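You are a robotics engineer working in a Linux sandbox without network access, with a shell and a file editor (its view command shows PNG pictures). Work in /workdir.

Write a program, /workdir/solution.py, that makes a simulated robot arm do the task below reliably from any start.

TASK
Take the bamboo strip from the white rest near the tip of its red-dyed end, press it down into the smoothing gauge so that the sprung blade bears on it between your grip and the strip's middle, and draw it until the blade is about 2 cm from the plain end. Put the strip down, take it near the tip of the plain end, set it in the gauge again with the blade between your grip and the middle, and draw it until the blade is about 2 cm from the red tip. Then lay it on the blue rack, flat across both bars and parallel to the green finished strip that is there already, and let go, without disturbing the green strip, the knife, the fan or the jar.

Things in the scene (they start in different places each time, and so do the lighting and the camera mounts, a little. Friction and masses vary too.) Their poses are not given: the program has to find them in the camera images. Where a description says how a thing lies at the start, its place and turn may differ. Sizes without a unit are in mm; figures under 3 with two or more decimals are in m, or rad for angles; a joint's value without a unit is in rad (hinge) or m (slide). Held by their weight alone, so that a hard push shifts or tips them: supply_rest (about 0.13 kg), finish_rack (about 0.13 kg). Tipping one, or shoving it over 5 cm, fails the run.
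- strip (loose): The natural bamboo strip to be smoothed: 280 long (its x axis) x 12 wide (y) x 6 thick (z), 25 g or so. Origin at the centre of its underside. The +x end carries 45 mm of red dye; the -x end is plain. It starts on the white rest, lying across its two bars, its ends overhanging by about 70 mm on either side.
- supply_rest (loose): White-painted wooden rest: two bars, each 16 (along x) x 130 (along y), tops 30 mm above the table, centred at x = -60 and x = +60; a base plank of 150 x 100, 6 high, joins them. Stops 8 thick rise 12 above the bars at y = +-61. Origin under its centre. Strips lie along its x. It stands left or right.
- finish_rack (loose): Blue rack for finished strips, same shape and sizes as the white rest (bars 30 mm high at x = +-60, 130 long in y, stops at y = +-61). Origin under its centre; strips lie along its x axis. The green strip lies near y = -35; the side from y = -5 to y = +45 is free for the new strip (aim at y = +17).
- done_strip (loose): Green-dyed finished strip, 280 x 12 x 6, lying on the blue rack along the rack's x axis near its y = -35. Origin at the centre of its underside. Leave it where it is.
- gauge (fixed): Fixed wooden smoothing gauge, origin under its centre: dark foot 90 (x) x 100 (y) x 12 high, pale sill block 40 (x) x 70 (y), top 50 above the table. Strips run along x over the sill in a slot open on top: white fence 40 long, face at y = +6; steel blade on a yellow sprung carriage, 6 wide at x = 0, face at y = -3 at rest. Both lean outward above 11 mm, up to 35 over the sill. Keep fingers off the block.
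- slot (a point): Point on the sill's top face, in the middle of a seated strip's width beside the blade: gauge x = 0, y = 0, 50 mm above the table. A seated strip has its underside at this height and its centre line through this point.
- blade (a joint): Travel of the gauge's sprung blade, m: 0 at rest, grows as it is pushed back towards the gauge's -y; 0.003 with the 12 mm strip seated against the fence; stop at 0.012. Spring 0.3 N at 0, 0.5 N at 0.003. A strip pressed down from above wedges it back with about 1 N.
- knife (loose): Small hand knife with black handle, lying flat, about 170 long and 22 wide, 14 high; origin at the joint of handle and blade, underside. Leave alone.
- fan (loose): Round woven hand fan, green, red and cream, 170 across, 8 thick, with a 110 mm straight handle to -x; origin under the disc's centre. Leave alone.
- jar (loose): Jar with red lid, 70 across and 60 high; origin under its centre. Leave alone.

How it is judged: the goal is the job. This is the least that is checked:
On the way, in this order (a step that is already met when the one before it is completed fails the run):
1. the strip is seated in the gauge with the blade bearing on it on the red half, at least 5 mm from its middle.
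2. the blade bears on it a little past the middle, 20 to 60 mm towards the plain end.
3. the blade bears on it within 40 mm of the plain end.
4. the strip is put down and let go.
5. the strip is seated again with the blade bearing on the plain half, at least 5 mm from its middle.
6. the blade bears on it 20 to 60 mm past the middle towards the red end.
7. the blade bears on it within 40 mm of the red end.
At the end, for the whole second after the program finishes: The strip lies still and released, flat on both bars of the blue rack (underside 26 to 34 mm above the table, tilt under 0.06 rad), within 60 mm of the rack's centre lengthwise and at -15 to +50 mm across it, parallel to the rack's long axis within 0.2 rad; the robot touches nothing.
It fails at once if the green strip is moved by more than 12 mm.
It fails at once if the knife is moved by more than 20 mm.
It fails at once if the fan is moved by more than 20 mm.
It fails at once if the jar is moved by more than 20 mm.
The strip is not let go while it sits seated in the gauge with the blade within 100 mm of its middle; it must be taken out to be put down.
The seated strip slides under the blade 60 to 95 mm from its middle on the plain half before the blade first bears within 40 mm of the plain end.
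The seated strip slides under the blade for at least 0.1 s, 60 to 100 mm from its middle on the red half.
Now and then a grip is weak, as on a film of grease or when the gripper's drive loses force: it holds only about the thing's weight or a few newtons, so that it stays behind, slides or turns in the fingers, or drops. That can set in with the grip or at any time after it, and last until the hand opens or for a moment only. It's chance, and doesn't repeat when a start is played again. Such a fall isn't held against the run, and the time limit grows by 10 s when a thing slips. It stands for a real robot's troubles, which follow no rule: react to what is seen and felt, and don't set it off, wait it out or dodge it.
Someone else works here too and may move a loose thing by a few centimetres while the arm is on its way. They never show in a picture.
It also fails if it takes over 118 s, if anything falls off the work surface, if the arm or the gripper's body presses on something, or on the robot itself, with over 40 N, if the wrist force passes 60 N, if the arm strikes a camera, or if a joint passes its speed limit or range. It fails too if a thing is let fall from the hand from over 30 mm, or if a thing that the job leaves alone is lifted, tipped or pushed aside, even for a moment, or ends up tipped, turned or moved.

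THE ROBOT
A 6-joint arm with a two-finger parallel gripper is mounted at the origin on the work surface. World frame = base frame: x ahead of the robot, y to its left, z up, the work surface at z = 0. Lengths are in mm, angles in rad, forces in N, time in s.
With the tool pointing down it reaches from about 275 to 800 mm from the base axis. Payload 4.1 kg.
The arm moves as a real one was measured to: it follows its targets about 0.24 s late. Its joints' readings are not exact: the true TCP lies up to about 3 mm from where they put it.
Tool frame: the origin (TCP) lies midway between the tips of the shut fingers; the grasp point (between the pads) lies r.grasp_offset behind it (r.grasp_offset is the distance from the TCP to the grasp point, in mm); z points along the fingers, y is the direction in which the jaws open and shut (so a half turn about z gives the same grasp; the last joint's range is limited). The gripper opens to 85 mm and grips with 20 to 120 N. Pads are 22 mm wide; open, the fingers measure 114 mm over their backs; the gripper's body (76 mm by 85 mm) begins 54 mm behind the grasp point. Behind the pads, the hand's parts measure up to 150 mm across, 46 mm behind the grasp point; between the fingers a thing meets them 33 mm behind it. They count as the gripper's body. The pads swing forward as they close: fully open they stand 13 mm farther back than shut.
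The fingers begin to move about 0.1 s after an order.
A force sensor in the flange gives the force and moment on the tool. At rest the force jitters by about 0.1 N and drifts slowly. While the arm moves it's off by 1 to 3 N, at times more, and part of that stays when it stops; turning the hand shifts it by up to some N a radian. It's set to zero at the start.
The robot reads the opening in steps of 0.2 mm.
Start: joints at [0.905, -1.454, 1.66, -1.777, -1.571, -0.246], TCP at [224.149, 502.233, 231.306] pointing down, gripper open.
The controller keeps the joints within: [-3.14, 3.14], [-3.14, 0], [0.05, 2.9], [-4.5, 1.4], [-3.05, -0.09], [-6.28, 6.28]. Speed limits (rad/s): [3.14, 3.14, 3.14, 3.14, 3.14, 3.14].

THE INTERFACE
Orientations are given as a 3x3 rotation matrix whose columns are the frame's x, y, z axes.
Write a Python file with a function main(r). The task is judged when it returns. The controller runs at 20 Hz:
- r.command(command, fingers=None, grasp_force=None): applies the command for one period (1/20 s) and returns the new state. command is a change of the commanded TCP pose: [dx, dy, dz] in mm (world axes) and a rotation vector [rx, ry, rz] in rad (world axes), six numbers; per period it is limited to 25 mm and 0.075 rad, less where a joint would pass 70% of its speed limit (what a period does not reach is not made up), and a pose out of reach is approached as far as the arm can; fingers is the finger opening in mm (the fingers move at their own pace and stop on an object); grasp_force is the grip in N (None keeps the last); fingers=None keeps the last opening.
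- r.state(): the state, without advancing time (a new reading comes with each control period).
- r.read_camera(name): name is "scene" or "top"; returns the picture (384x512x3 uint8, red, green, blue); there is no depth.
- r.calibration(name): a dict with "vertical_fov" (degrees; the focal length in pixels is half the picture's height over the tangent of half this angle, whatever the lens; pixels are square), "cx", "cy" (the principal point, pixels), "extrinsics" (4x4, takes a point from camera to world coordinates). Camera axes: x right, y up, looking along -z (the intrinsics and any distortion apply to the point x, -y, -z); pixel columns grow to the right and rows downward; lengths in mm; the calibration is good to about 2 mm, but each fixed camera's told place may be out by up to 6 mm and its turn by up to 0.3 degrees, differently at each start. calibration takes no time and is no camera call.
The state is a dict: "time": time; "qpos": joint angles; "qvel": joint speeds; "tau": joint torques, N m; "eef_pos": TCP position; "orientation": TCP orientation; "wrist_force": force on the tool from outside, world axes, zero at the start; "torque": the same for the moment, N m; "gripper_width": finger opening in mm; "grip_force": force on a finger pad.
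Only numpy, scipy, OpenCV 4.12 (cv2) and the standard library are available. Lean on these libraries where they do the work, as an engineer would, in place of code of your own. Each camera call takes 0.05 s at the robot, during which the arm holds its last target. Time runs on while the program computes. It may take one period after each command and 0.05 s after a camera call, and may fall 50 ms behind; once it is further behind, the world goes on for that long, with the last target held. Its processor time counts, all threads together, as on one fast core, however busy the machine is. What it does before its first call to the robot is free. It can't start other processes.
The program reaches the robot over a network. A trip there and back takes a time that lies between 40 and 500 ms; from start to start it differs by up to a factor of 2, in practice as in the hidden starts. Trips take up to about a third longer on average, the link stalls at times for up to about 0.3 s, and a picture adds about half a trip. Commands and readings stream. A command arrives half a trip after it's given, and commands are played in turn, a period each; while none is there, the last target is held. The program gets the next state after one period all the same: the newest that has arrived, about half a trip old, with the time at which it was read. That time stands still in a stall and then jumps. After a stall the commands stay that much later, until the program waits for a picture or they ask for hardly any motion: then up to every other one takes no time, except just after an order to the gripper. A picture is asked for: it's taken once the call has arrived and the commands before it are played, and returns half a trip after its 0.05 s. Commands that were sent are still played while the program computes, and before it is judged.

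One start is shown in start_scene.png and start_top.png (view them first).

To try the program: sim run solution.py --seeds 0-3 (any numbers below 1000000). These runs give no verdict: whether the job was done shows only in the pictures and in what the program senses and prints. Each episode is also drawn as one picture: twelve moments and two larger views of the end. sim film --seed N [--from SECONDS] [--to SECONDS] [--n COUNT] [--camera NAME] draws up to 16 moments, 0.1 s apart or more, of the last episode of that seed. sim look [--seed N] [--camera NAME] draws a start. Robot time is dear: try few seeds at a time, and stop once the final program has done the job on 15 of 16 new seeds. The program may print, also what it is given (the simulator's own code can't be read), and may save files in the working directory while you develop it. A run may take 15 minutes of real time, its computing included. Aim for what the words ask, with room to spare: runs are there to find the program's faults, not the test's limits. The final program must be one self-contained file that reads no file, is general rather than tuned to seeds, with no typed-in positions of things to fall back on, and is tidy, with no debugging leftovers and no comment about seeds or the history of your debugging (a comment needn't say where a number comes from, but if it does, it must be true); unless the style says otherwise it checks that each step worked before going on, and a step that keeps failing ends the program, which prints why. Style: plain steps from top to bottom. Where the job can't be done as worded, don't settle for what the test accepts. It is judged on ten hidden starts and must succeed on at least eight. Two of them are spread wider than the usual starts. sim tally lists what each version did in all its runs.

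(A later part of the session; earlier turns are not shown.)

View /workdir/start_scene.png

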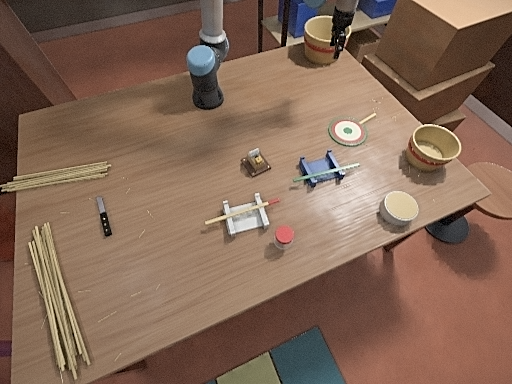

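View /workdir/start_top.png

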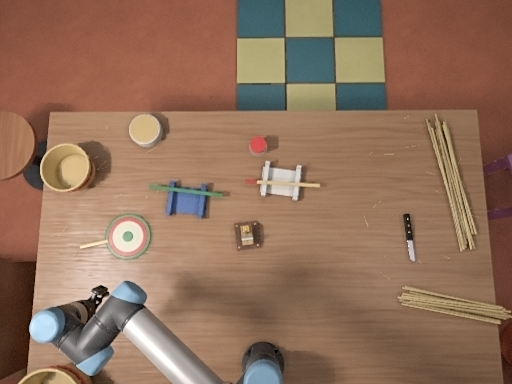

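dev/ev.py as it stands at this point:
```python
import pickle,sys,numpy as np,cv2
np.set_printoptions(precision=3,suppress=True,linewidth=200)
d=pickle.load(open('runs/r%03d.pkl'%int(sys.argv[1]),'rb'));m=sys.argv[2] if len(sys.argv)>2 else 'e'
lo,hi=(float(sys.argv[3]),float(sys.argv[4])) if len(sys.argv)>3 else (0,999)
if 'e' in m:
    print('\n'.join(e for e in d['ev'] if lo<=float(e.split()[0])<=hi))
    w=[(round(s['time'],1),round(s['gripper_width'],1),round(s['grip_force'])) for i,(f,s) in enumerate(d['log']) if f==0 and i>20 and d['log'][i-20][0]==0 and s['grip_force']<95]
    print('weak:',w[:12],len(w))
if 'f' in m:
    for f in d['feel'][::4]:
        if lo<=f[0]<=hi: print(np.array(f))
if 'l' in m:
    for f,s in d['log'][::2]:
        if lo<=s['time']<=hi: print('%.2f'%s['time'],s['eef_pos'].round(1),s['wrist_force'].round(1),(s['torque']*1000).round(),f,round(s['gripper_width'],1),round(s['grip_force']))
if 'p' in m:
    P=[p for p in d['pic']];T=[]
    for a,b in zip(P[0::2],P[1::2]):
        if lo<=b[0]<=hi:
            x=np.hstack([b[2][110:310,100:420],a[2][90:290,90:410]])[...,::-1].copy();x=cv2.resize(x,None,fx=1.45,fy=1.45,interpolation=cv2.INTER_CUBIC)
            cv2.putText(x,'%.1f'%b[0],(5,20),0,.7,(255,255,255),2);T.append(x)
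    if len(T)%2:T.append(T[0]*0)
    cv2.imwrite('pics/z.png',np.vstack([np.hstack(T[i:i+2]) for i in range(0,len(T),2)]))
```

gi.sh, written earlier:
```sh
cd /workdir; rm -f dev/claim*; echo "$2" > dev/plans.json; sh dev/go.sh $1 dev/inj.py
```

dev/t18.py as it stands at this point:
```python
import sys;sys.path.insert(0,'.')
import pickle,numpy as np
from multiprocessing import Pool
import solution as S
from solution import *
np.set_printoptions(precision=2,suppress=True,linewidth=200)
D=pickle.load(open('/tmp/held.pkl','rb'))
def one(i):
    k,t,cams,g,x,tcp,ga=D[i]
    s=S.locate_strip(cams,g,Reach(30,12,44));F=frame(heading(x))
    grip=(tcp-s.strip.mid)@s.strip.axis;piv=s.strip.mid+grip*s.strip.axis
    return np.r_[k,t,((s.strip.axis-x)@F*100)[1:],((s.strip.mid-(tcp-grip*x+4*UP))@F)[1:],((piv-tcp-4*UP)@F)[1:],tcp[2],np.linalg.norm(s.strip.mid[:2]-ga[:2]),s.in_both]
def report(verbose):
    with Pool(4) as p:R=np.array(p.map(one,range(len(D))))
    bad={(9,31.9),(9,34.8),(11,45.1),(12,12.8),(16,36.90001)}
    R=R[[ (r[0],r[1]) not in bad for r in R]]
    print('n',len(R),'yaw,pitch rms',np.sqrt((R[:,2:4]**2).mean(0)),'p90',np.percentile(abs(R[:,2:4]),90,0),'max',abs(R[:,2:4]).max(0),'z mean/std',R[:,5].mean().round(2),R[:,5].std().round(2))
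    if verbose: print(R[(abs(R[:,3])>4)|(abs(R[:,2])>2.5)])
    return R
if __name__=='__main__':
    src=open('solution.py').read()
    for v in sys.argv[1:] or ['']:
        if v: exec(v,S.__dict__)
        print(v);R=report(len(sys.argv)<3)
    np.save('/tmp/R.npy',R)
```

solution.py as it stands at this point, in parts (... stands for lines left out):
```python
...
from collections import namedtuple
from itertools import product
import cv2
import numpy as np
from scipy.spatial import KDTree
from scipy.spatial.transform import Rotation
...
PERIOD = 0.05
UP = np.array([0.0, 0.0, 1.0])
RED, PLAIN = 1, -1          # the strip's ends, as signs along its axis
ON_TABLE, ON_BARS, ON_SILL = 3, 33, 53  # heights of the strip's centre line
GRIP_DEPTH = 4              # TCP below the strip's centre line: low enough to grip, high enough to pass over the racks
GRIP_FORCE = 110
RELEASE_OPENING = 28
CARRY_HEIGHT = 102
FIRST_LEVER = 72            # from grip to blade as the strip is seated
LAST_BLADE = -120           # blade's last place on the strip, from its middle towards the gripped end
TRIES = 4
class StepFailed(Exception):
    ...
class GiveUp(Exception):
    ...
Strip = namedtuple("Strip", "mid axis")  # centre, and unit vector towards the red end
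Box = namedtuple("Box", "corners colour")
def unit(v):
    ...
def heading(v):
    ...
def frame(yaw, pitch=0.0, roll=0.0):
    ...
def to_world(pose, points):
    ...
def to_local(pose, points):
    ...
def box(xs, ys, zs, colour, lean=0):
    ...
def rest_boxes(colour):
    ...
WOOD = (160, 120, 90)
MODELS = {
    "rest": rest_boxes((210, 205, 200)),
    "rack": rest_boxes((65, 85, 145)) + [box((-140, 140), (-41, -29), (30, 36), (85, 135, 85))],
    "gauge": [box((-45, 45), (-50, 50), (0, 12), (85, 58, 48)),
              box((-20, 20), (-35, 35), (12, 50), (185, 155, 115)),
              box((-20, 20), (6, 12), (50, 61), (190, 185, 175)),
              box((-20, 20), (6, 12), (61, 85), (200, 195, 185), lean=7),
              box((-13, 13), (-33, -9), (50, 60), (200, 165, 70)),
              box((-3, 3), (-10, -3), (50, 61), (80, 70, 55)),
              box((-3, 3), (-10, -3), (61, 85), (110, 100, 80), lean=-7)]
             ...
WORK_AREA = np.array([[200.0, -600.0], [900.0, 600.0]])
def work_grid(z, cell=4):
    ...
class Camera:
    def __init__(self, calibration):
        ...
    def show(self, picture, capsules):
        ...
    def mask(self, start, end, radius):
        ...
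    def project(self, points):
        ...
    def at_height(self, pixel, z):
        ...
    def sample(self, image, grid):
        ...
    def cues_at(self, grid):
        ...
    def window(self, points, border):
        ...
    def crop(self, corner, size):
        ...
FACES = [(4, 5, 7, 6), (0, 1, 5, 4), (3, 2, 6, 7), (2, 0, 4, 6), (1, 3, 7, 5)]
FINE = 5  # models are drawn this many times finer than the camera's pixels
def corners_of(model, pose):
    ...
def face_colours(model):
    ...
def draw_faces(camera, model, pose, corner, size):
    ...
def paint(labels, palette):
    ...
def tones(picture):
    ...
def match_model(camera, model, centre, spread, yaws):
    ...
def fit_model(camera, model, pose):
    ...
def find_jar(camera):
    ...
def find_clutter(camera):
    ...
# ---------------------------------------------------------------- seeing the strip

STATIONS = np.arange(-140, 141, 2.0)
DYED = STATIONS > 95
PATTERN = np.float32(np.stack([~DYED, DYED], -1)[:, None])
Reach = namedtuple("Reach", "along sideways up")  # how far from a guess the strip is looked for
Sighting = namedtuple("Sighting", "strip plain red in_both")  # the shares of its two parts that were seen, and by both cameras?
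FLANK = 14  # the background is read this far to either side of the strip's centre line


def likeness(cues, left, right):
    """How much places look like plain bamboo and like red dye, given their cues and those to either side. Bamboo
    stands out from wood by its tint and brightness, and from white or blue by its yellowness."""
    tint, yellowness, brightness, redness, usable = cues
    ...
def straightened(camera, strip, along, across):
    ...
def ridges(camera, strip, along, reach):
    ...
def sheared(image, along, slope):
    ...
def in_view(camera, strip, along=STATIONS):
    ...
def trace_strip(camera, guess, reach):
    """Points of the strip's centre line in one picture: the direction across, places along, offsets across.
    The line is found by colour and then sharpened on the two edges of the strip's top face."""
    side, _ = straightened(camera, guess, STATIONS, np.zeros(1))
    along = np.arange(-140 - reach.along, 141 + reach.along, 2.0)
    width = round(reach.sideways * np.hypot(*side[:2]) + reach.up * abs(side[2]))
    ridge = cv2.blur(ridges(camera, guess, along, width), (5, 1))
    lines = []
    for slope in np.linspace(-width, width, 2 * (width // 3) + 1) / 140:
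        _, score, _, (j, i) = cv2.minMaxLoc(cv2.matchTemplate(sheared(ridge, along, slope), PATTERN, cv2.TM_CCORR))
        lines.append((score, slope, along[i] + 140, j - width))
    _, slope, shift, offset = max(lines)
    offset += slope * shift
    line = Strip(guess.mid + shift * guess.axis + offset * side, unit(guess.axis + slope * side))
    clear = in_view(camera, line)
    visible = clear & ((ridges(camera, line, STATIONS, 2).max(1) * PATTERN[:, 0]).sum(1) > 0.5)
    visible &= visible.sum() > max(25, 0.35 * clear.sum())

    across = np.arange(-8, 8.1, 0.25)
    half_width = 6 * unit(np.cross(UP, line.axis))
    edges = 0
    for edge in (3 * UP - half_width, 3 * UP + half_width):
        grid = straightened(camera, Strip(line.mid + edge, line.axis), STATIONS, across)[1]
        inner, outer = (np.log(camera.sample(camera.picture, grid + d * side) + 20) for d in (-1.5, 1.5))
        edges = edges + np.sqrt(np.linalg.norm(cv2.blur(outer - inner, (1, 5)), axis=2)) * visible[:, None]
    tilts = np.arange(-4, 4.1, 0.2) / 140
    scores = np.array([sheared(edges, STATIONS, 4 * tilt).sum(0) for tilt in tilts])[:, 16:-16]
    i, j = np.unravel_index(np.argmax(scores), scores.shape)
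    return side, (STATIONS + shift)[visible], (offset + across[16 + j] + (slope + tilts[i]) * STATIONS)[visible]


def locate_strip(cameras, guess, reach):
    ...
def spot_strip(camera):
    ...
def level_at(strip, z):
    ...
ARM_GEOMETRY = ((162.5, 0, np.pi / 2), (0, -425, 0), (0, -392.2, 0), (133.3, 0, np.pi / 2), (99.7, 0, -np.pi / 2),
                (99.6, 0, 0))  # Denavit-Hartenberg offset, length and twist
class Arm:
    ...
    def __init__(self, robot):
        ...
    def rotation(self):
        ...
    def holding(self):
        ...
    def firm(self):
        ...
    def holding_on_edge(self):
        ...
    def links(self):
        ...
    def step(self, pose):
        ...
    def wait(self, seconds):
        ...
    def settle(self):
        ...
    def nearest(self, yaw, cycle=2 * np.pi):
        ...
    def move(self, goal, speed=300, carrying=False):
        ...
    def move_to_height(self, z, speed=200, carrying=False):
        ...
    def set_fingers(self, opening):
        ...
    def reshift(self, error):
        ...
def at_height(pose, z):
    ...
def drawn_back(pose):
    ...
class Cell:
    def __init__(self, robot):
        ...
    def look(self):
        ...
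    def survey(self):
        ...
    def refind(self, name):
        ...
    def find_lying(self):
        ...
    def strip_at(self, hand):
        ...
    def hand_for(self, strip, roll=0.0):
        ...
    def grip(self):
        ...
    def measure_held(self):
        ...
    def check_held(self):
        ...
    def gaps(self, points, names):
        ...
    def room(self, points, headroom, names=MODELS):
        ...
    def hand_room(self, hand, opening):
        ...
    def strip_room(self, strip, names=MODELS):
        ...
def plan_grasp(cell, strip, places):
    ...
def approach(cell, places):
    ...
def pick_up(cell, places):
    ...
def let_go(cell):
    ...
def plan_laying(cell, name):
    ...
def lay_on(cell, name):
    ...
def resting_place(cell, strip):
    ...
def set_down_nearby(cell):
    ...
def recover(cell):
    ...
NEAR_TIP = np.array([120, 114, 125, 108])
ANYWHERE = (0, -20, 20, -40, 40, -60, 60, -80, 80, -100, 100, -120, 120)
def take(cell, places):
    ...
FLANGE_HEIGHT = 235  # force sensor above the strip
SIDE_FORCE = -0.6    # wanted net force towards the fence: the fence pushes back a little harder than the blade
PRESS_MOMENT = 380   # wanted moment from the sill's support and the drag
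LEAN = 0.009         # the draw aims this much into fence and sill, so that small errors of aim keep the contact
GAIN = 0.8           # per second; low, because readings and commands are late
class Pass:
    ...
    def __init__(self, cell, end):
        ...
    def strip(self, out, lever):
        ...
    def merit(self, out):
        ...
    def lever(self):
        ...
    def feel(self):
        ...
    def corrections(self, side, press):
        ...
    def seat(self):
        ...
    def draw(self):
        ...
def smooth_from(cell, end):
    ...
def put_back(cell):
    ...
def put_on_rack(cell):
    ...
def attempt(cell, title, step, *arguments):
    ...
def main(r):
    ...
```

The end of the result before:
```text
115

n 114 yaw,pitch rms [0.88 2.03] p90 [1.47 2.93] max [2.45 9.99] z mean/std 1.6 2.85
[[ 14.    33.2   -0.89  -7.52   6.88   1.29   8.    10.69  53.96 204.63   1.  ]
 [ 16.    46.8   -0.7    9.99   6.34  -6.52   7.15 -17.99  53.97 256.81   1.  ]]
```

```bash
cd /workdir && cp solution.py dev/sol_v9.py && python3 - <<'E'
s=open('solution.py').read()
a='''    edges = 0
    for edge in'''
b='''    like = (ridges(camera, line, STATIONS, 8 + HW) * PATTERN).sum(2)
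    like = cv2.blur(like, (2 * HW + 1, 1))[:, HW:-HW or None]
    edges = WR * np.array([np.interp(across, np.arange(-8, 9), row) for row in like], np.float32) * visible[:, None]
    for edge in'''
s=s.replace(a,b).replace("edges = edges + np.sqrt(","edges = edges + WE * np.sqrt(").replace("FLANK = 14","HW=4;WR=0;WE=1\nFLANK = 14")
open('solution.py','w').write(s)
E
OMP_NUM_THREADS=1 python3 dev/t18.py 'WR=0' 'WR=.5' 'WR=1' 'WR=2' 'WR=4' 'WR=1;WE=0' 'WR=1;WE=1;HW=6' 'WR=2' 'WR=4' 'WE=0' 'WR=1;WE=1;HW=2' 'WR=2' 'WR=.5'
```

```text
WR=0
n 114 yaw,pitch rms [0.88 2.03] p90 [1.47 2.93] max [2.45 9.99] z mean/std 1.6 2.85
WR=.5
n 114 yaw,pitch rms [0.86 1.62] p90 [1.41 2.58] max [2.   8.21] z mean/std 1.94 2.66
WR=1
n 114 yaw,pitch rms [0.88 1.47] p90 [1.52 2.51] max [2.09 6.41] z mean/std 2.14 2.58
WR=2
n 114 yaw,pitch rms [0.89 1.33] p90 [1.54 2.26] max [2.34 4.39] z mean/std 2.35 2.51
WR=4
n 114 yaw,pitch rms [0.93 1.27] p90 [1.56 2.15] max [2.81 4.04] z mean/std 2.55 2.51
WR=1;WE=0
n 114 yaw,pitch rms [1.11 1.59] p90 [1.75 2.43] max [4.35 6.29] z mean/std 3.15 2.59
WR=1;WE=1;HW=6
n 114 yaw,pitch rms [0.91 1.65] p90 [1.49 2.42] max [2.45 7.94] z mean/std 2.17 2.62
WR=2
n 114 yaw,pitch rms [0.93 1.54] p90 [1.53 2.32] max [2.93 6.17] z mean/std 2.5 2.52
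WR=4
n 114 yaw,pitch rms [0.99 1.51] p90 [1.58 2.44] max [3.6  5.34] z mean/std 2.77 2.48
WE=0
n 114 yaw,pitch rms [1.16 1.62] p90 [1.81 2.4 ] max [4.21 6.91] z mean/std 3.24 2.64
WR=1;WE=1;HW=2
n 114 yaw,pitch rms [0.87 1.65] p90 [1.53 2.71] max [2.02 7.44] z mean/std 1.96 2.6
WR=2
n 114 yaw,pitch rms [0.89 1.52] p90 [1.52 2.65] max [2.24 5.68] z mean/std 2.09 2.54
WR=.5
n 114 yaw,pitch rms [0.85 1.76] p90 [1.48 2.79] max [2.12 8.72] z mean/std 1.84 2.68
```

```bash
cd /workdir && python3 - <<'E'
s=open('dev/sol_v9.py').read()
a='''    edges = 0
    for edge in (3 * UP - half_width, 3 * UP + half_width):
        grid = straightened(camera, Strip(line.mid + edge, line.axis), STATIONS, across)[1]
        inner, outer = (np.log(camera.sample(camera.picture, grid + d * side) + 20) for d in (-1.5, 1.5))
        edges = edges + np.sqrt(np.linalg.norm(cv2.blur(outer - inner, (1, 5)), axis=2)) * visible[:, None]
    tilts = np.arange(-4, 4.1, 0.2) / 140
    scores = np.array([sheared(edges, STATIONS, 4 * tilt).sum(0) for tilt in tilts])[:, 16:-16]
'''
b='''    ridge = cv2.blur((ridges(camera, line, STATIONS, 12) * PATTERN).sum(2), (9, 1))
    evidence = 3 * np.array([np.interp(across, np.arange(-12, 13), row) for row in ridge])
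    for edge in (3 * UP - half_width, 3 * UP + half_width):
        grid = straightened(camera, Strip(line.mid + edge, line.axis), STATIONS, across)[1]
        inner, outer = (np.log(camera.sample(camera.picture, grid + d * side) + 20) for d in (-1.5, 1.5))
        evidence += np.sqrt(np.linalg.norm(cv2.blur(outer - inner, (1, 5)), axis=2))
    tilts = np.arange(-4, 4.1, 0.2) / 140
    scores = np.array([sheared(evidence * visible[:, None], STATIONS, 4 * tilt).sum(0) for tilt in tilts])[:, 16:-16]
'''
assert a in s
s=s.replace(a,b).replace("The line is found by colour and then sharpened on the two edges of the strip's top face.","The line is found by colour and then sharpened on its colour and the two edges of its top face together.")
open('solution.py','w').write(s)
E
OMP_NUM_THREADS=1 python3 dev/t18.py; python3 -c "
import numpy as np
np.set_printoptions(precision=2,suppress=True,linewidth=200)
a=np.load('/tmp/R0.npy');b=np.load('/tmp/R.npy');d=b-a
print(d[:,2:8].mean(0),d[:,2:8].std(0),abs(d[:,2:8]).max(0))
h=(a[:,8]>90)&(a[:,8]<99)&(a[:,9]<70)
print(np.c_[a[h][:,[0,1,2,4]],b[h][:,[2,4]]])
"; OMP_NUM_THREADS=1 python3 dev/t15.py 1 2 3 4 5 6 7 8 9 10 11 12 13 14 15 16 | cut -c1-170
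```

```text

n 114 yaw,pitch rms [0.92 1.32] p90 [1.56 2.31] max [2.59 3.85] z mean/std 2.48 2.52
[[ 9.   20.4  -2.59  3.67  4.21 -1.55  1.12  2.82 96.98 45.63  1.  ]]
[-0.04 -0.08 -0.37  0.88 -0.42  0.66] [0.54 1.61 0.52 1.18 1.08 2.85] [ 2.13  7.06  1.88  5.82  3.88 11.57]
[[ 1.   13.   -1.05  0.57 -1.05  0.07]
 [ 1.   39.   -0.33 -1.07 -0.32 -1.31]
 [ 2.   12.2   0.15  4.53  0.06  4.07]
 [ 2.   39.7  -0.81  4.43 -0.72  4.  ]
 [ 3.   13.8  -0.1   0.5  -0.48  0.01]
 [ 3.   41.9  -0.49  0.03 -0.13 -0.4 ]
 [ 6.   14.2   0.09  0.62 -0.18  0.12]
 [ 6.   41.9   0.02 -0.35 -0.02 -0.79]
 [ 7.   12.7  -0.91 -4.86 -0.9  -5.28]
 [ 7.   52.5  -0.46 -7.02 -0.1  -7.81]
 [ 8.   11.9  -1.64  2.05 -2.03  1.49]
 [ 9.   20.4  -1.56  4.52 -2.59  4.21]
 [ 9.   48.4  -0.71  2.26 -0.49  1.7 ]
 [10.   11.9   0.06  5.79  0.19  5.33]
 [10.   36.7  -0.67  5.54 -1.23  5.54]
 [11.   11.9  -1.57  2.13 -1.82  1.59]
 [11.   36.7  -1.04 -0.09 -0.92 -0.57]
 [11.   75.8  -0.85 -0.17 -0.46 -0.9 ]
 [12.   51.6  -1.25  0.93 -1.57  0.73]
 [12.   85.5  -1.38 -0.83 -1.43 -1.22]
 [13.   14.3   0.36  2.42 -0.03  1.8 ]
 [13.   42.4   0.74  1.58  0.32  1.32]
 [14.   11.6  -0.    5.88  0.22  5.41]
 [14.   45.5  -0.38  6.24 -0.58  6.02]
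 [15.   34.   -0.57  1.64 -0.55  1.41]
 [15.   59.7   0.33  0.56 -0.22  0.31]
 [16.   12.6  -0.84  4.55 -0.99  4.01]
 [16.   59.7  -0.09  3.05 -0.46  2.79]]
1 n=12
2 22.7 held old d=[ 6.96 -1.84  5.  ] [ 0.    0.52 -0.22] new d=[-0.08 -2.33  6.78] [ 0.    1.03 -1.81] 0.97 0.09 False
2 53.8 held old d=[-1.   -0.84 -0.51] [-0.04  0.57 -2.86] new d=[-2.   -0.63  1.15] [-0.    0.26  0.86] 0.96 1.00 True
2 n=12
3 24.3 held old d=[ 7.97 -1.54  3.65] [-0.01  1.57 -1.53] new d=[-0.02 -1.31  3.67] [-0.01  0.77 -1.65] 0.99 0.19 True
3 n=12
4 n=36
5 51.7 held old d=[4.99 0.35 2.88] [-0.12  0.12 -4.92] new d=[0.   0.8  6.75] [-0.   -0.03 -0.21] 0.97 0.87 True
5 n=14
6 24.2 held old d=[ 8.95 -1.39  3.52] [-0.01  1.96 -2.03] new d=[-0.04 -1.29  4.1 ] [-0.01  1.27 -2.38] 0.99 0.14 True
6 n=12
7 12.7 held old d=[-3.    0.89 -0.03] [-0.    0.04  0.47] new d=[2.   0.62 0.43] [0.   0.21 0.73] 0.98 0.23 True
7 24.8 held old d=[17.93  0.07  3.15] [ 0.02  0.01 -2.56] new d=[-0.11 -0.49  4.49] [ 0.03 -0.03 -2.76] 0.98 0.26 True
7 49.1 held old d=[3.   0.31 0.38] [-0.09 -1.09 -4.16] new d=[-0.    0.02  0.09] [-0.  0.  0.] 0.98 0.96 True
7 n=16
8 11.9 held old d=[-7.    1.72 -0.55] [-0.02 -0.01  1.79] new d=[-0.    1.11  0.62] [-0.02 -0.67  1.91] 0.98 0.18 True
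8 21.6 held old d=[ 6.93 -1.71  5.2 ] [-0.02  0.01  1.15] new d=[-0.11 -1.95  5.74] [ 0.    0.01 -0.01] 0.99 0.13 True
8 n=19
9 31.9 held old d=[28.55 -1.19 -8.44] [0.04 2.64 7.22] new d=[ 3.71 -2.5  -6.69] [0.01 2.75 6.95] 1.00 0.00 True
9 34.8 held old d=[-26.99   1.14  -9.47] [-0.05 -0.15  3.15] new d=[-23.92  -0.64  -3.58] [-0.36 -1.8   8.44] 0.91 0.01 False
9 n=14
10 8.8 held old d=[-8.    0.1   5.97] [-0. -0. -0.] new d=[-0.    2.71  1.74] [-0.04 -1.69  2.17] 0.95 0.23 False  [531.21 276.01  59.74] [0.02 1.   0.02]
10 21.5 held old d=[22.98 -0.2   0.75] [-0.01  0.19 -3.22] new d=[-0.04  0.27  2.92] [-0.02  0.08  0.9 ] 0.84 0.07 False  [466.2  214.14  53.49] [0.24 0.97 0.02]
10 40.4 lying old d=[ 30.38  11.36 -11.46] [-14.07  25.39 -29.5 ] new d=[-0.53  1.77  8.22] [ 0.16 -0.28  0.99] 0.89 0.93 True  [452.1  146.22  55.77] [ 0.23  0.96 -0.16]
10 42.9 lying old d=[-29.85  -1.72  18.4 ] [  6.5  -19.69  21.49] new d=[-30.01  -1.9   19.37] [  6.51 -28.05  30.01] 0.89 0.96 True  [452.53 148.58  55.46] [ 0.22  0.96 
10 47.2 held old d=[23.24  3.69 -8.13] [ -7.56  20.52 -14.77] new d=[ 1.25 -0.24 -3.  ] [1.76 0.61 7.64] 0.50 0.95 False  [453.09 149.96  76.49] [ 0.14  0.97 -0.18]
10 50.9 lying old d=[ 38.03  14.53 -21.32] [ -8.54  20.17 -17.01] new d=[ 7.98  4.14 -1.41] [0.15 3.32 0.53] 0.79 0.95 False  [450.02 157.36  53.08] [ 0.11  0.96 -0.25]
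10 52.7 lying old d=[-23.65  -3.44  14.6 ] [  4.15 -12.6   12.65] new d=[-37.77  -3.72  22.34] [  4.87 -25.67  25.65] 0.92 0.95 True  [450.11 151.1   55.51] [ 0.18  0.97 
10 57.3 held old d=[ 31.93  18.47 -29.17] [-10.92  25.48 -16.95] new d=[-12.87   0.51   5.48] [ 2.61  0.78 10.21] 0.73 0.94 False  [449.16 152.9   78.25] [ 0.04  0.98 -0.
10 61.0 lying old d=[16.97  3.49 -8.2 ] [ -6.51  12.62 -13.96] new d=[0.2  3.21 0.5 ] [0.14 2.75 0.44] 0.77 0.98 False  [445.86 165.52  48.27] [ 0.02  0.95 -0.3 ]
10 63.9 home old d=[ 3.   -1.76 -0.25] [-0.17 -5.77 -0.81] new d=[-1.24 -0.27 29.52] [  3.36  -0.93 -17.61] 0.91 0.94 True  [446.96 151.72  54.52] [ 0.13  0.98 -0.18]
10 n=17
11 11.9 held old d=[-8.    1.18 -0.67] [-0.02 -0.41  2.05] new d=[-0.    0.69 -0.05] [-0.01 -0.26  1.64] 0.94 0.35 True
11 53.3 lying old d=[ 9.    6.9  -7.23] [-0.03  1.33 -1.84] new d=[ 7.99  7.59 -4.58] [-0.02  0.4   2.21] 0.90 0.92 True
11 n=21
12 n=24
13 n=12
14 33.2 held old d=[3.99 2.2  0.95] [-0.28 -1.18 -7.35] new d=[ 2.    1.73 -1.41] [-0.01 -1.39 -0.83] 0.97 0.99 True
14 n=15
15 13.3 held old d=[46. -0.  0.] [0. 0. 0.] new d=[46.  0.  0.] [0. 0. 0.] 0.01 0.00 False
15 14.6 held old d=[46. -0.  0.] [0. 0. 0.] new d=[46.  0.  0.] [0. 0. 0.] 0.00 0.00 False
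15 20.8 lying old d=[55.84  0.    4.19] [0. 0. 0.] new d=[55.86 -0.    3.92] [0. 0. 0.] 0.00 0.00 False
15 34.0 held old d=[ 0.   -1.49 -4.33] [-0.03 -0.52 -2.26] new d=[-0.   -1.82  1.58] [-0.03 -0.77  2.07] 0.97 0.38 False
15 43.3 held old d=[-0.06  0.33  3.87] [-0.1   0.27  3.23] new d=[-0.08  0.38  4.5 ] [ 0. -0. -0.] 0.96 0.06 False
15 56.8 held old d=[0.   0.3  2.99] [-0.08 -0.67 -3.96] new d=[ 0.   -0.2   2.93] [-0.   -0.98 -0.08] 0.97 0.96 True
15 n=18
16 36.9 held old d=[-0.   -0.28 -5.79] [-0.44 -1.02  9.32] new d=[-0.   -0.95 -1.03] [-0.04 -0.22  3.32] 0.95 0.98 True
16 46.8 held old d=[ 0.   -1.14 -6.43] [-0.53 -0.87 10.24] new d=[-0.01 -1.64 -2.08] [-0.08 -0.5   4.12] 0.95 0.99 True
16 74.6 held old d=[-0.   -1.78 -0.42] [-0.05  0.77 -3.18] new d=[-2.   -1.18 -0.98] [-0.01 -1.31  0.93] 0.95 0.99 True
16 n=18
```

```bash
cd /workdir && sh dev/gi.sh 11,16,17,18 '[[2,4.6,null,false,12],[1,10,null,false,12],[2,14.2,null,false,12],[2,10,0.4,true,9.5]]'; sim tally | tail -2
```

```text
seed 11: ran (72.76 s, 3.33 s of it while the program computed)
  peaks (forces smoothed over 0.04 s; joint_speed as a share of its limit): {'wrist_N': 5.24, 'joint_speed': 0.52}
  printed:
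    PLAN [1, 10, None, False, 12]
      0.8 s: find the strip
      0.8 s: smooth it, held by the red end
      blade 21 mm from the tip; fence felt over 99% of the draw, sill over 100%
     21.5 s: put it down
      failed: the grip gave way
     21.6 s: put it down
      the grip is too poor to carry the strip
     31.2 s: smooth it, held by the plain end
      blade 21 mm from the tip; fence felt over 100% of the draw, sill over 100%
     63.1 s: lay it on the rack
      on the rack at x = 0, y = 17, skew -0.00
     71.2 s: done
    log 18
seed 16: ran (85.12 s, 3.82 s of it while the program computed)
  peaks (forces smoothed over 0.04 s; joint_speed as a share of its limit): {'wrist_N': 22.65, 'joint_speed': 0.51}
  printed:
    PLAN [2, 14.2, None, False, 12]
      0.9 s: find the strip
      0.9 s: smooth it, held by the red end
      blade 22 mm from the tip; fence felt over 100% of the draw, sill over 100%
     23.5 s: put it down
     29.7 s: smooth it, held by the plain end
      blade 22 mm from the tip; fence felt over 100% of the draw, sill over 100%
     50.5 s: lay it on the rack
      failed: the grip gave way
     51.0 s: lay it on the rack
      the grip is too poor to carry the strip
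      on the rack at x = 0, y = 20, skew 0.01
     83.5 s: done
    log 19
seed 17: ran (121.12 s, 5.72 s of it while the program computed)
  peaks (forces smoothed over 0.04 s; joint_speed as a share of its limit): {'wrist_N': 5.28, 'joint_speed': 0.61}
  printed:
    PLAN [2, 4.6, None, False, 12]
      0.9 s: find the strip
      0.9 s: smooth it, held by the red end
      failed: the grip gave way
     11.3 s: smooth it, held by the red end
      failed: the grip gave way
     33.1 s: smooth it, held by the red end
      the grip is too poor to carry the strip
      failed: the strip has slipped in the fingers
     64.2 s: smooth it, held by the red end
      blade 21 mm from the tip; fence felt over 100% of the draw, sill over 100%
     85.8 s: put it down
     91.7 s: smooth it, held by the plain end
      blade 21 mm from the tip; fence felt over 100% of the draw, sill over 100%
    111.6 s: lay it on the rack
      on the rack at x = -0, y = 18, skew 0.01
    119.5 s: done
    log 20
seed 18: ran (57.19 s, 2.84 s of it while the program computed)
  peaks (forces smoothed over 0.04 s; joint_speed as a share of its limit): {'wrist_N': 5.05, 'joint_speed': 0.34}
  printed:
    PLAN [2, 10, 0.4, True, 9.5]
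      0.8 s: find the strip
      0.8 s: smooth it, held by the red end
      blade 20 mm from the tip; fence felt over 100% of the draw, sill over 100%
     22.2 s: put it down
     28.2 s: smooth it, held by the plain end
      blade 21 mm from the tip; fence felt over 100% of the draw, sill over 100%
     47.6 s: lay it on the rack
      on the rack at x = 0, y = 19, skew -0.00
     55.5 s: done
    log 17
seed 11 drawn, picture: /workdir/pics/film_37_11.png
seed 16 drawn, picture: /workdir/pics/film_37_16.png
seed 17 drawn, picture: /workdir/pics/film_37_17.png
seed 18 drawn, picture: /workdir/pics/film_37_18.png
4 run
version 10, dev/logged.py: 4 runs, on seeds 11,16-18; peak wrist force 23 N, highest fall 2 mm, largest shift of a thing to be left alone 0 mm
The program as it stands hasn't run.
```

```bash
cd /workdir && python3 dev/ev.py 20 e 0 66 | cut -c1-200; echo; python3 dev/ev.py 18 e 17 45| cut -c1-200; echo;  python3 dev/ev.py 19 e 48 85| cut -c1-200
```

View /workdir/pics/film_37_17.png

```text
  0.9 survey {'jar': array([752., -24.,   0.]), 'gauge': array([489.57,  18.69,   1.52]), 'rack': array([ 649.99, -168.94,    1.59]), 'rest': array([538.89, 202.34,   1.68])}
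  0.9 >>   0.9 s: find the strip
  0.9 locate_strip r20 d=[-0.   -0.46 11.93] dax=[-0.01  1.21  0.84] -> [521.21 211.75  36.93] [-0.12  0.99  0.01] seen 1.00 0.98 True
  0.9 >>   0.9 s: smooth it, held by the red end
  0.9 plan_grasp (np.float64(15.0), array([506.68, 330.86,  29.  ,   1.69,  -0.  ,   0.  ]), 44)
  0.9 plan_grasp (np.float64(15.0), array([506.68, 330.86,  29.  ,   1.69,  -0.  ,   0.  ]), 44)
  5.4 locate_strip r56 d=[2.   0.28 2.97] dax=[-0.    0.1   0.96] -> [520.69 213.7   35.97] [-0.12  0.99  0.01] seen 1.00 0.83 True
  5.4 plan_grasp (np.float64(15.0), array([506.04, 332.8 ,  29.  ,   1.69,  -0.  ,   0.  ]), 44)
 10.1 locate_strip r12 d=[-0.    1.15  2.43] dax=[-0.   -0.12 -0.64] -> [519.55 213.56  60.43] [-0.12  0.99 -0.01] seen 0.98 0.04 False
 10.1 measure_held True grip 120.0 held [-119.99    0.14    4.  ] [100.    -0.12   0.  ] shift [ 7.02 -4.26  0.  ]
 10.7 pick_up done [505.04 332.68 102.     1.69   0.     0.  ]
 11.3 seat RAISED the grip gave way
 11.3 >>   failed: the grip gave way
 11.3 >>  11.3 s: smooth it, held by the red end
 13.0 locate_strip r12 d=[  0.    -4.03 -16.17] dax=[-1.05  2.99 14.13] -> [504.45  70.06  86.88] [-0.05  0.99  0.14] seen 0.97 0.17 True
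 13.0 measure_held False grip 120.6 held [-120.     -3.48  -12.17] [98.95  2.87 14.13] shift [ 6.6  -4.27  0.  ]
 15.2 locate_strip r12 d=[-0.    4.19  3.65] dax=[-0.08 -3.24 -2.28] -> [500.27  69.34 110.57] [-0.02  1.   -0.02] seen 0.95 0.17 True
 15.2 measure_held True grip 121.1 held [-120.56    0.43  -12.16] [99.   -0.37 14.09] shift [ 6.89 -4.26  0.  ]
 15.2 plan_laying rest [ 0.  0. 33.] hand [525.84 322.7   29.05   1.68   0.14   0.  ]
 17.5 locate_strip r12 d=[-0.   -0.34  3.7 ] dax=[-0.04  0.06 -2.78] -> [505.13 181.45 109.7 ] [-0.11  0.99 -0.03] seen 0.95 0.15 True
 17.5 measure_held True grip 121.6 held [-121.05    0.35  -12.15] [99.01 -0.3  14.04] shift [ 6.63 -4.29  0.  ]
 17.5 refind rest [538.89 202.34   1.68]
 17.5 plan_laying rest [ 0.  0. 33.] hand [525.79 323.18  29.03   1.68   0.14   0.  ]
 20.6 let_go done [524.49 334.88 112.     1.68   0.14   0.  ]
 22.1 locate_strip r56 d=[2.   0.18 3.75] dax=[-0.   -0.35  0.62] -> [538.5  204.31  36.75] [-0.1   0.99  0.01] seen 0.96 0.82 True
 22.1 recover done [524.49 334.88 112.     1.68   0.14   0.  ]
 22.1 plan_grasp (np.float64(15.0), array([526.  , 323.65,  29.  ,   1.68,  -0.  ,   0.  ]), 44)
 22.1 plan_grasp (np.float64(15.0), array([526.  , 323.65,  29.  ,   1.68,  -0.  ,   0.  ]), 44)
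 24.3 locate_strip r56 d=[-0.   -0.14  3.78] dax=[-0.02 -0.37  1.79] -> [538.64 204.32  36.78] [-0.1   0.99  0.02] seen 0.96 0.85 True
 24.3 plan_grasp (np.float64(15.0), array([526.59, 323.71,  29.  ,   1.67,  -0.  ,   0.  ]), 44)
 29.0 locate_strip r12 d=[0.   0.64 0.83] dax=[-0.   -0.53 -0.79] -> [538.01 204.26  58.83] [-0.1   1.   -0.01] seen 0.93 0.07 False
 29.0 measure_held True grip 120.0 held [-120.      0.63    4.  ] [100.    -0.53   0.  ] shift [ 6.63 -4.29  0.  ]
 29.6 pick_up done [526.58 323.71 102.     1.67   0.     0.  ]
 32.5 locate_strip r12 d=[-2.    0.17  3.09] dax=[-0.  0. -0.] -> [486.79 -31.23 104.09] [ 0.05  1.   -0.  ] seen 0.98 0.12 True
 32.5 measure_held True grip 120.8 held [-120.8     0.64    4.  ] [100.    -0.53   0.  ] shift [ 6.81 -4.3   0.  ]
 32.7 INJECT
 33.1 seat RAISED the grip gave way
 33.1 >>   failed: the grip gave way
 33.1 >>  33.1 s: smooth it, held by the red end
 34.3 locate_strip r12 d=[  3.87   1.94 -30.29] dax=[-3.93 -1.24 27.74] -> [486.3  -26.13  61.76] [0.06 0.96 0.28] seen 0.94 0.20 True
 34.3 measure_held False grip 119.6 held [-116.92    2.11  -26.29] [96.06 -1.75 27.74] shift [ 7.25 -4.32  0.  ]
 34.3 >>   the grip is too poor to carry the strip
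 39.2 let_go done [443.87  90.56 112.     1.52   0.     0.  ]
 39.2 set_down_nearby done [443.87  90.56 112.     1.52   0.     0.  ]
 40.7 locate_strip r56 d=[ -8.79 -45.14  36.13] dax=[-3.64 -6.96 19.01] -> [480.77 -37.83  50.33] [0.13 0.95 0.27] seen 0.94 0.95 True
 40.7 recover done [443.87  90.56 112.     1.52   0.     0.  ]
 40.7 plan_grasp (np.float64(15.0), array([480.91, -36.76,  46.48,   1.43,  -0.27,   0.  ]), 44)
 43.3 locate_strip r56 d=[-0.37 -1.02  1.33] dax=[ 0.2   0.55 -0.72] -> [481.72 -38.34  51.67] [0.13 0.96 0.26] seen 0.75 0.94 False
 43.3 plan_grasp (np.float64(15.0), array([481.86, -37.3 ,  47.81,   1.44,  -0.27,   0.  ]), 44)
 47.9 locate_strip r12 d=[ 0.48 -0.18 -1.77] dax=[ 0.22 -0.08 -0.81] -> [481.96 -37.89  74.89] [0.13 0.96 0.25] seen 0.75 0.96 False
 47.9 measure_held True grip 0.0 held [-0.01 -0.    4.  ] [100.    -0.08  -0.  ] shift [ 7.06 -4.3   0.  ]
 48.4 pick_up done [482.04 -37.32 102.     1.44  -0.27   0.  ]
 48.4 plan_laying rest [ 0.  0. 33.] hand [541.45 202.62  37.94   1.68   0.    -0.7 ]
 51.1 locate_strip r12 d=[-0.   -1.48 -3.21] dax=[-0.03 -0.38  2.36] -> [502.92 188.44 102.79] [-0.1   0.99  0.02] seen 0.61 0.94 True
 51.1 measure_held True grip -0.0 held [0.03 0.   4.  ] [100.    -0.46  -0.  ] shift [ 5.59 -4.46  0.  ]
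 51.1 refind rest [538.89 202.34   1.68]
 51.1 plan_laying rest [ 0.  0. 33.] hand [541.45 202.58  37.94   1.68   0.    -0.7 ]
 55.0 let_go done [479.44 195.87 112.     1.68   0.    -0.7 ]
 55.0 plan_grasp (np.float64(15.0), array([525.97, 321.64,  29.  ,   1.68,  -0.  ,   0.  ]), 44)
 57.6 locate_strip r56 d=[-0.    2.3   3.56] dax=[-0.02  1.06  1.37] -> [536.6  202.09  36.56] [-0.12  0.99  0.01] seen 0.96 0.87 True
 57.6 plan_grasp (np.float64(15.0), array([522.42, 321.25,  29.  ,   1.69,  -0.  ,   0.  ]), 44)
 62.2 locate_strip r12 d=[ -0.     1.42 -14.47] dax=[-0.72 -1.   11.96] -> [535.19 201.92  43.53] [-0.11  0.99  0.12] seen 0.97 0.09 False
 62.2 measure_held False grip 120.4 held [-120.      1.2   -10.47] [99.28 -1.   11.96] shift [ 5.8  -4.43  0.  ]
 64.2 let_go done [522.2  321.22 112.     1.69   0.     0.  ]
 64.2 pick_up RAISED the strip has slipped in the fingers
 64.2 >>   failed: the strip has slipped in the fingers
 64.2 >>  64.2 s: smooth it, held by the red end
 65.7 locate_strip r56 d=[0.   2.1  2.38] dax=[-0.   -0.25  0.43] -> [534.51 201.84  35.38] [-0.12  0.99  0.  ] seen 0.89 0.85 False
 65.7 recover done [522.2  321.22 112.     1.69   0.     0.  ]
 65.7 plan_grasp (np.float64(15.0), array([520.63, 321.04,  29.  ,   1.69,  -0.  ,   0.  ]), 44)
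 65.7 plan_grasp (np.float64(15.0), array([520.63, 321.04,  29.  ,   1.69,  -0.  ,   0.  ]), 44)
weak: [(11.3, 8.4, 92), (11.3, 11.8, 6), (46.0, 2.1, 90), (46.1, 2.1, 90), (46.1, 2.1, 90), (46.1, 2.1, 90), (46.2, 2.1, 90), (46.2, 2.1, 90), (46.3, 2.1, 90), (46.4, 2.1, 90), (46.4, 2.1, 90), (46.5,

 17.7 INJECT
 21.5 locate_strip r12 d=[-2.09  0.34  3.62] dax=[ 0.01 -0.03 -0.31] -> [465.38 212.22  52.68] [0.25 0.97 0.02] seen 0.87 0.27 False
 21.5 measure_held True grip 123.2 held [-123.22    0.09    4.  ] [100.    -0.07   0.  ] shift [ 5.41 -2.2   0.  ]
 21.5 >>   blade 21 mm from the tip; fence felt over 99% of the draw, sill over 100%
 21.5 draw [496.05 332.96  47.97   1.32  -0.02   0.  ]
 21.5 >>  21.5 s: put it down
 21.6 >>   failed: the grip gave way
 21.6 >>  21.6 s: put it down
 22.5 locate_strip r12 d=[-2.07  0.27  2.82] dax=[ 0. -0. -0.] -> [464.93 211.54  52.65] [0.25 0.97 0.02] seen 0.90 0.28 False
 22.5 measure_held True grip 124.0 held [-124.02    0.09    4.  ] [100.    -0.07   0.  ] shift [ 5.67 -2.26  0.  ]
 22.5 >>   the grip is too poor to carry the strip
 27.2 let_go done [520.79 333.03 112.     1.32   0.     0.  ]
 27.2 set_down_nearby done [520.79 333.03 112.     1.32   0.     0.  ]
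 28.4 locate_strip r56 d=[ 4.21 13.99  1.58] dax=[-0.2  -4.82 -0.69] -> [477.72 220.3   51.38] [ 0.29  0.95 -0.13] seen 0.79 0.94 False
 31.2 locate_strip r20 d=[ 1.99  1.62 27.38] dax=[-0.41 -2.43 -8.75] -> [478.57 217.94  52.38] [ 0.3   0.95 -0.09] seen 0.93 0.94 True
 31.2 recover done [224.15 502.25 231.32   1.32   0.     0.  ]
 31.2 >>  31.2 s: smooth it, held by the plain end
 31.2 plan_grasp (np.float64(15.0), array([478.47, 217.61,  48.39,   1.27,   0.09,   0.  ]), 44)
 34.0 locate_strip r56 d=[-0.   -0.26 -0.04] dax=[-0.01 -0.82 -0.12] -> [478.82 217.86  52.34] [ 0.31  0.95 -0.09] seen 0.92 0.93 False
 34.0 plan_grasp (np.float64(15.0), array([478.71, 217.53,  48.35,   1.26,   0.09,   0.  ]), 44)
 38.1 locate_strip r12 d=[-0.12 -0.12 -1.39] dax=[-0. -0. -0.] -> [478.89 217.71  75.95] [ 0.31  0.95 -0.09] seen 0.81 0.92 False
 38.1 measure_held True grip 0.0 held [-0. -0.  4.] [100.  -0.   0.] shift [ 5.56 -2.23  0.  ]
 38.6 pick_up done [478.82 217.49 102.     1.26   0.09   0.  ]
 38.6 plan_laying rest [ 0.  0. 33.] hand [518.45 281.93  37.94   1.55   0.    -0.7 ]
 40.4 locate_strip r12 d=[ 2.   -0.08 -0.8 ] dax=[-0.   -0.04 -0.42] -> [480.89 264.8  105.2 ] [ 0.02  1.   -0.  ] seen 0.67 0.92 False
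 40.4 measure_held True grip -0.8 held [ 0.8 -0.   4. ] [100.    -0.04   0.  ] shift [ 5.48 -2.22  0.  ]
 40.4 refind rest [515.87 281.98   1.55]
 40.4 plan_laying rest [ 0.  0. 33.] hand [518.43 281.13  37.94   1.55   0.    -0.7 ]
 44.3 let_go done [456.06 282.45 112.     1.55   0.    -0.7 ]
 44.3 plan_grasp (np.float64(15.0), array([513.34, 162.01,  29.  ,   1.55,  -0.  ,   0.  ]), 44)
weak: [(36.6, 2.1, 95), (36.9, 2.1, 95), (36.9, 2.1, 95), (36.9, 2.1, 95), (37.0, 2.1, 95), (37.0, 2.1, 95), (37.1, 2.1, 95), (37.1, 2.1, 95), (37.2, 2.1, 95), (37.2, 2.1, 95), (37.3, 2.1, 95), (37.3,

 50.5 locate_strip r12 d=[4.06 0.87 4.86] dax=[-0.   -0.75  2.55] -> [ 428.78 -235.32   54.68] [0.08 1.   0.01] seen 0.98 0.49 True
 50.5 measure_held True grip -121.7 held [121.67  -1.84   4.  ] [99.99 -1.51  0.  ] shift [4.76 5.74 0.  ]
 50.5 >>   blade 22 mm from the tip; fence felt over 100% of the draw, sill over 100%
 50.5 draw [ 419.25 -359.18   47.3     1.51    0.01    0.  ]
 50.5 >>  50.5 s: lay it on the rack
 50.5 INJECT
 51.0 >>   failed: the grip gave way
 51.0 >>  51.0 s: lay it on the rack
 52.3 locate_strip r12 d=[ 3.88 -0.35 -8.61] dax=[-0.43 -0.1  -8.1 ] -> [ 429.24 -233.97   68.54] [ 0.08  0.99 -0.09] seen 0.99 0.49 True
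 52.3 measure_held False grip -125.6 held [125.65  -2.02  -4.56] [99.66 -1.6  -8.1 ] shift [4.53 5.75 0.  ]
 52.3 >>   the grip is too poor to carry the strip
 54.9 let_go done [ 419.48 -359.19  112.      1.51    0.      0.  ]
 54.9 set_down_nearby done [ 419.48 -359.19  112.      1.51    0.      0.  ]
 56.1 locate_strip r56 d=[-2.57  0.14  2.55] dax=[-0.04  0.01  0.2 ] -> [ 428.9  -236.53   34.71] [0.08 0.98 0.21] seen 0.98 0.48 True
 56.1 recover done [ 419.48 -359.19  112.      1.51    0.      0.  ]
 56.1 plan_grasp (np.float64(15.0), array([ 428.96, -235.71,   30.8 ,    1.49,   -0.21,    0.  ]), 44)
 58.5 locate_strip r56 d=[-0.07 -0.59  0.35] dax=[ 0.16  1.44 -0.85] -> [ 429.48 -236.64   35.06] [0.06 0.98 0.2 ] seen 0.97 0.47 False
 58.5 plan_grasp (np.float64(15.0), array([ 429.53, -235.86,   31.14,    1.51,   -0.2 ,    0.  ]), 44)
 62.9 locate_strip r12 d=[ 0.28 -0.13 -1.38] dax=[-0.  0.  0.] -> [ 429.62 -236.37   58.68] [0.06 0.98 0.2 ] seen 0.95 0.86 False
 62.9 measure_held True grip -0.0 held [ 0. -0.  4.] [100.   0.  -0.] shift [ 4.4   5.76 -0.  ]
 63.5 pick_up done [ 429.66 -235.86  102.      1.51   -0.2     0.  ]
 63.5 plan_laying rest [ 0.  0. 33.] hand [685.27 -51.42  30.     1.93  -0.     0.  ]
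 66.2 locate_strip r12 d=[-2.   -0.34 -4.07] dax=[-0.04 -0.4   2.62] -> [646.41 -50.17 101.93] [-0.35  0.94  0.03] seen 1.00 1.00 True
 66.2 measure_held True grip 0.7 held [-0.74  0.    4.  ] [100.   -0.4  -0. ] shift [ 4.08  5.63 -0.  ]
 66.2 refind rest [685.27 -51.42   1.93]
 66.2 plan_laying rest [ 0.  0. 33.] hand [685.01 -50.73  30.     1.94  -0.     0.  ]
 69.4 let_go done [685.01 -50.73 112.     1.94  -0.     0.  ]
 69.4 plan_grasp (np.float64(15.0), array([685.27, -51.42,  29.  ,   1.93,  -0.  ,   0.  ]), 44)
 71.2 locate_strip r56 d=[-2.   -0.95  1.85] dax=[-0.   -0.63  0.47] -> [686.87 -52.95  34.85] [-0.35  0.94  0.  ] seen 0.97 0.99 True
 71.2 plan_grasp (np.float64(15.0), array([686.87, -52.95,  29.  ,   1.93,  -0.  ,   0.  ]), 44)
 75.5 locate_strip r12 d=[ 0.   -0.26  1.39] dax=[-0.02 -0.09  1.83] -> [687.11 -52.86  59.39] [-0.35  0.94  0.02] seen 1.00 0.99 True
 75.5 measure_held True grip 0.0 held [-0.02 -0.    4.  ] [100.    -0.09   0.  ] shift [ 3.83  5.54 -0.  ]
 76.1 pick_up done [687.11 -52.86 102.     1.93   0.     0.  ]
 76.4 plan_laying rack [ 0. 18. 33.] hand [657.99 214.09  30.     1.66   0.     0.  ]
 79.0 locate_strip r12 d=[-0.   -0.17 -1.27] dax=[-0.   -0.13 -0.95] -> [620.12 201.72 104.73] [-0.09  1.   -0.01] seen 1.00 0.98 False
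 79.0 measure_held True grip 0.0 held [-0.02  0.    4.  ] [100.    -0.22   0.  ] shift [ 3.66  5.53 -0.  ]
 79.0 refind rack [675.92 215.71   1.66]
 79.0 plan_laying rack [ 0. 18. 33.] hand [657.99 214.1   30.     1.66   0.     0.  ]
 82.1 let_go done [657.99 214.1  112.     1.66   0.     0.  ]
 83.5 locate_strip r56 d=[0.   1.56 0.13] dax=[-0.01  1.09  0.09] -> [656.44 213.94  33.13] [-0.1   0.99  0.  ] seen 0.98 0.94 False
 83.5 >>   on the rack at x = 0, y = 20, skew 0.01
 83.5 >>  83.5 s: done
weak: [] 0
```

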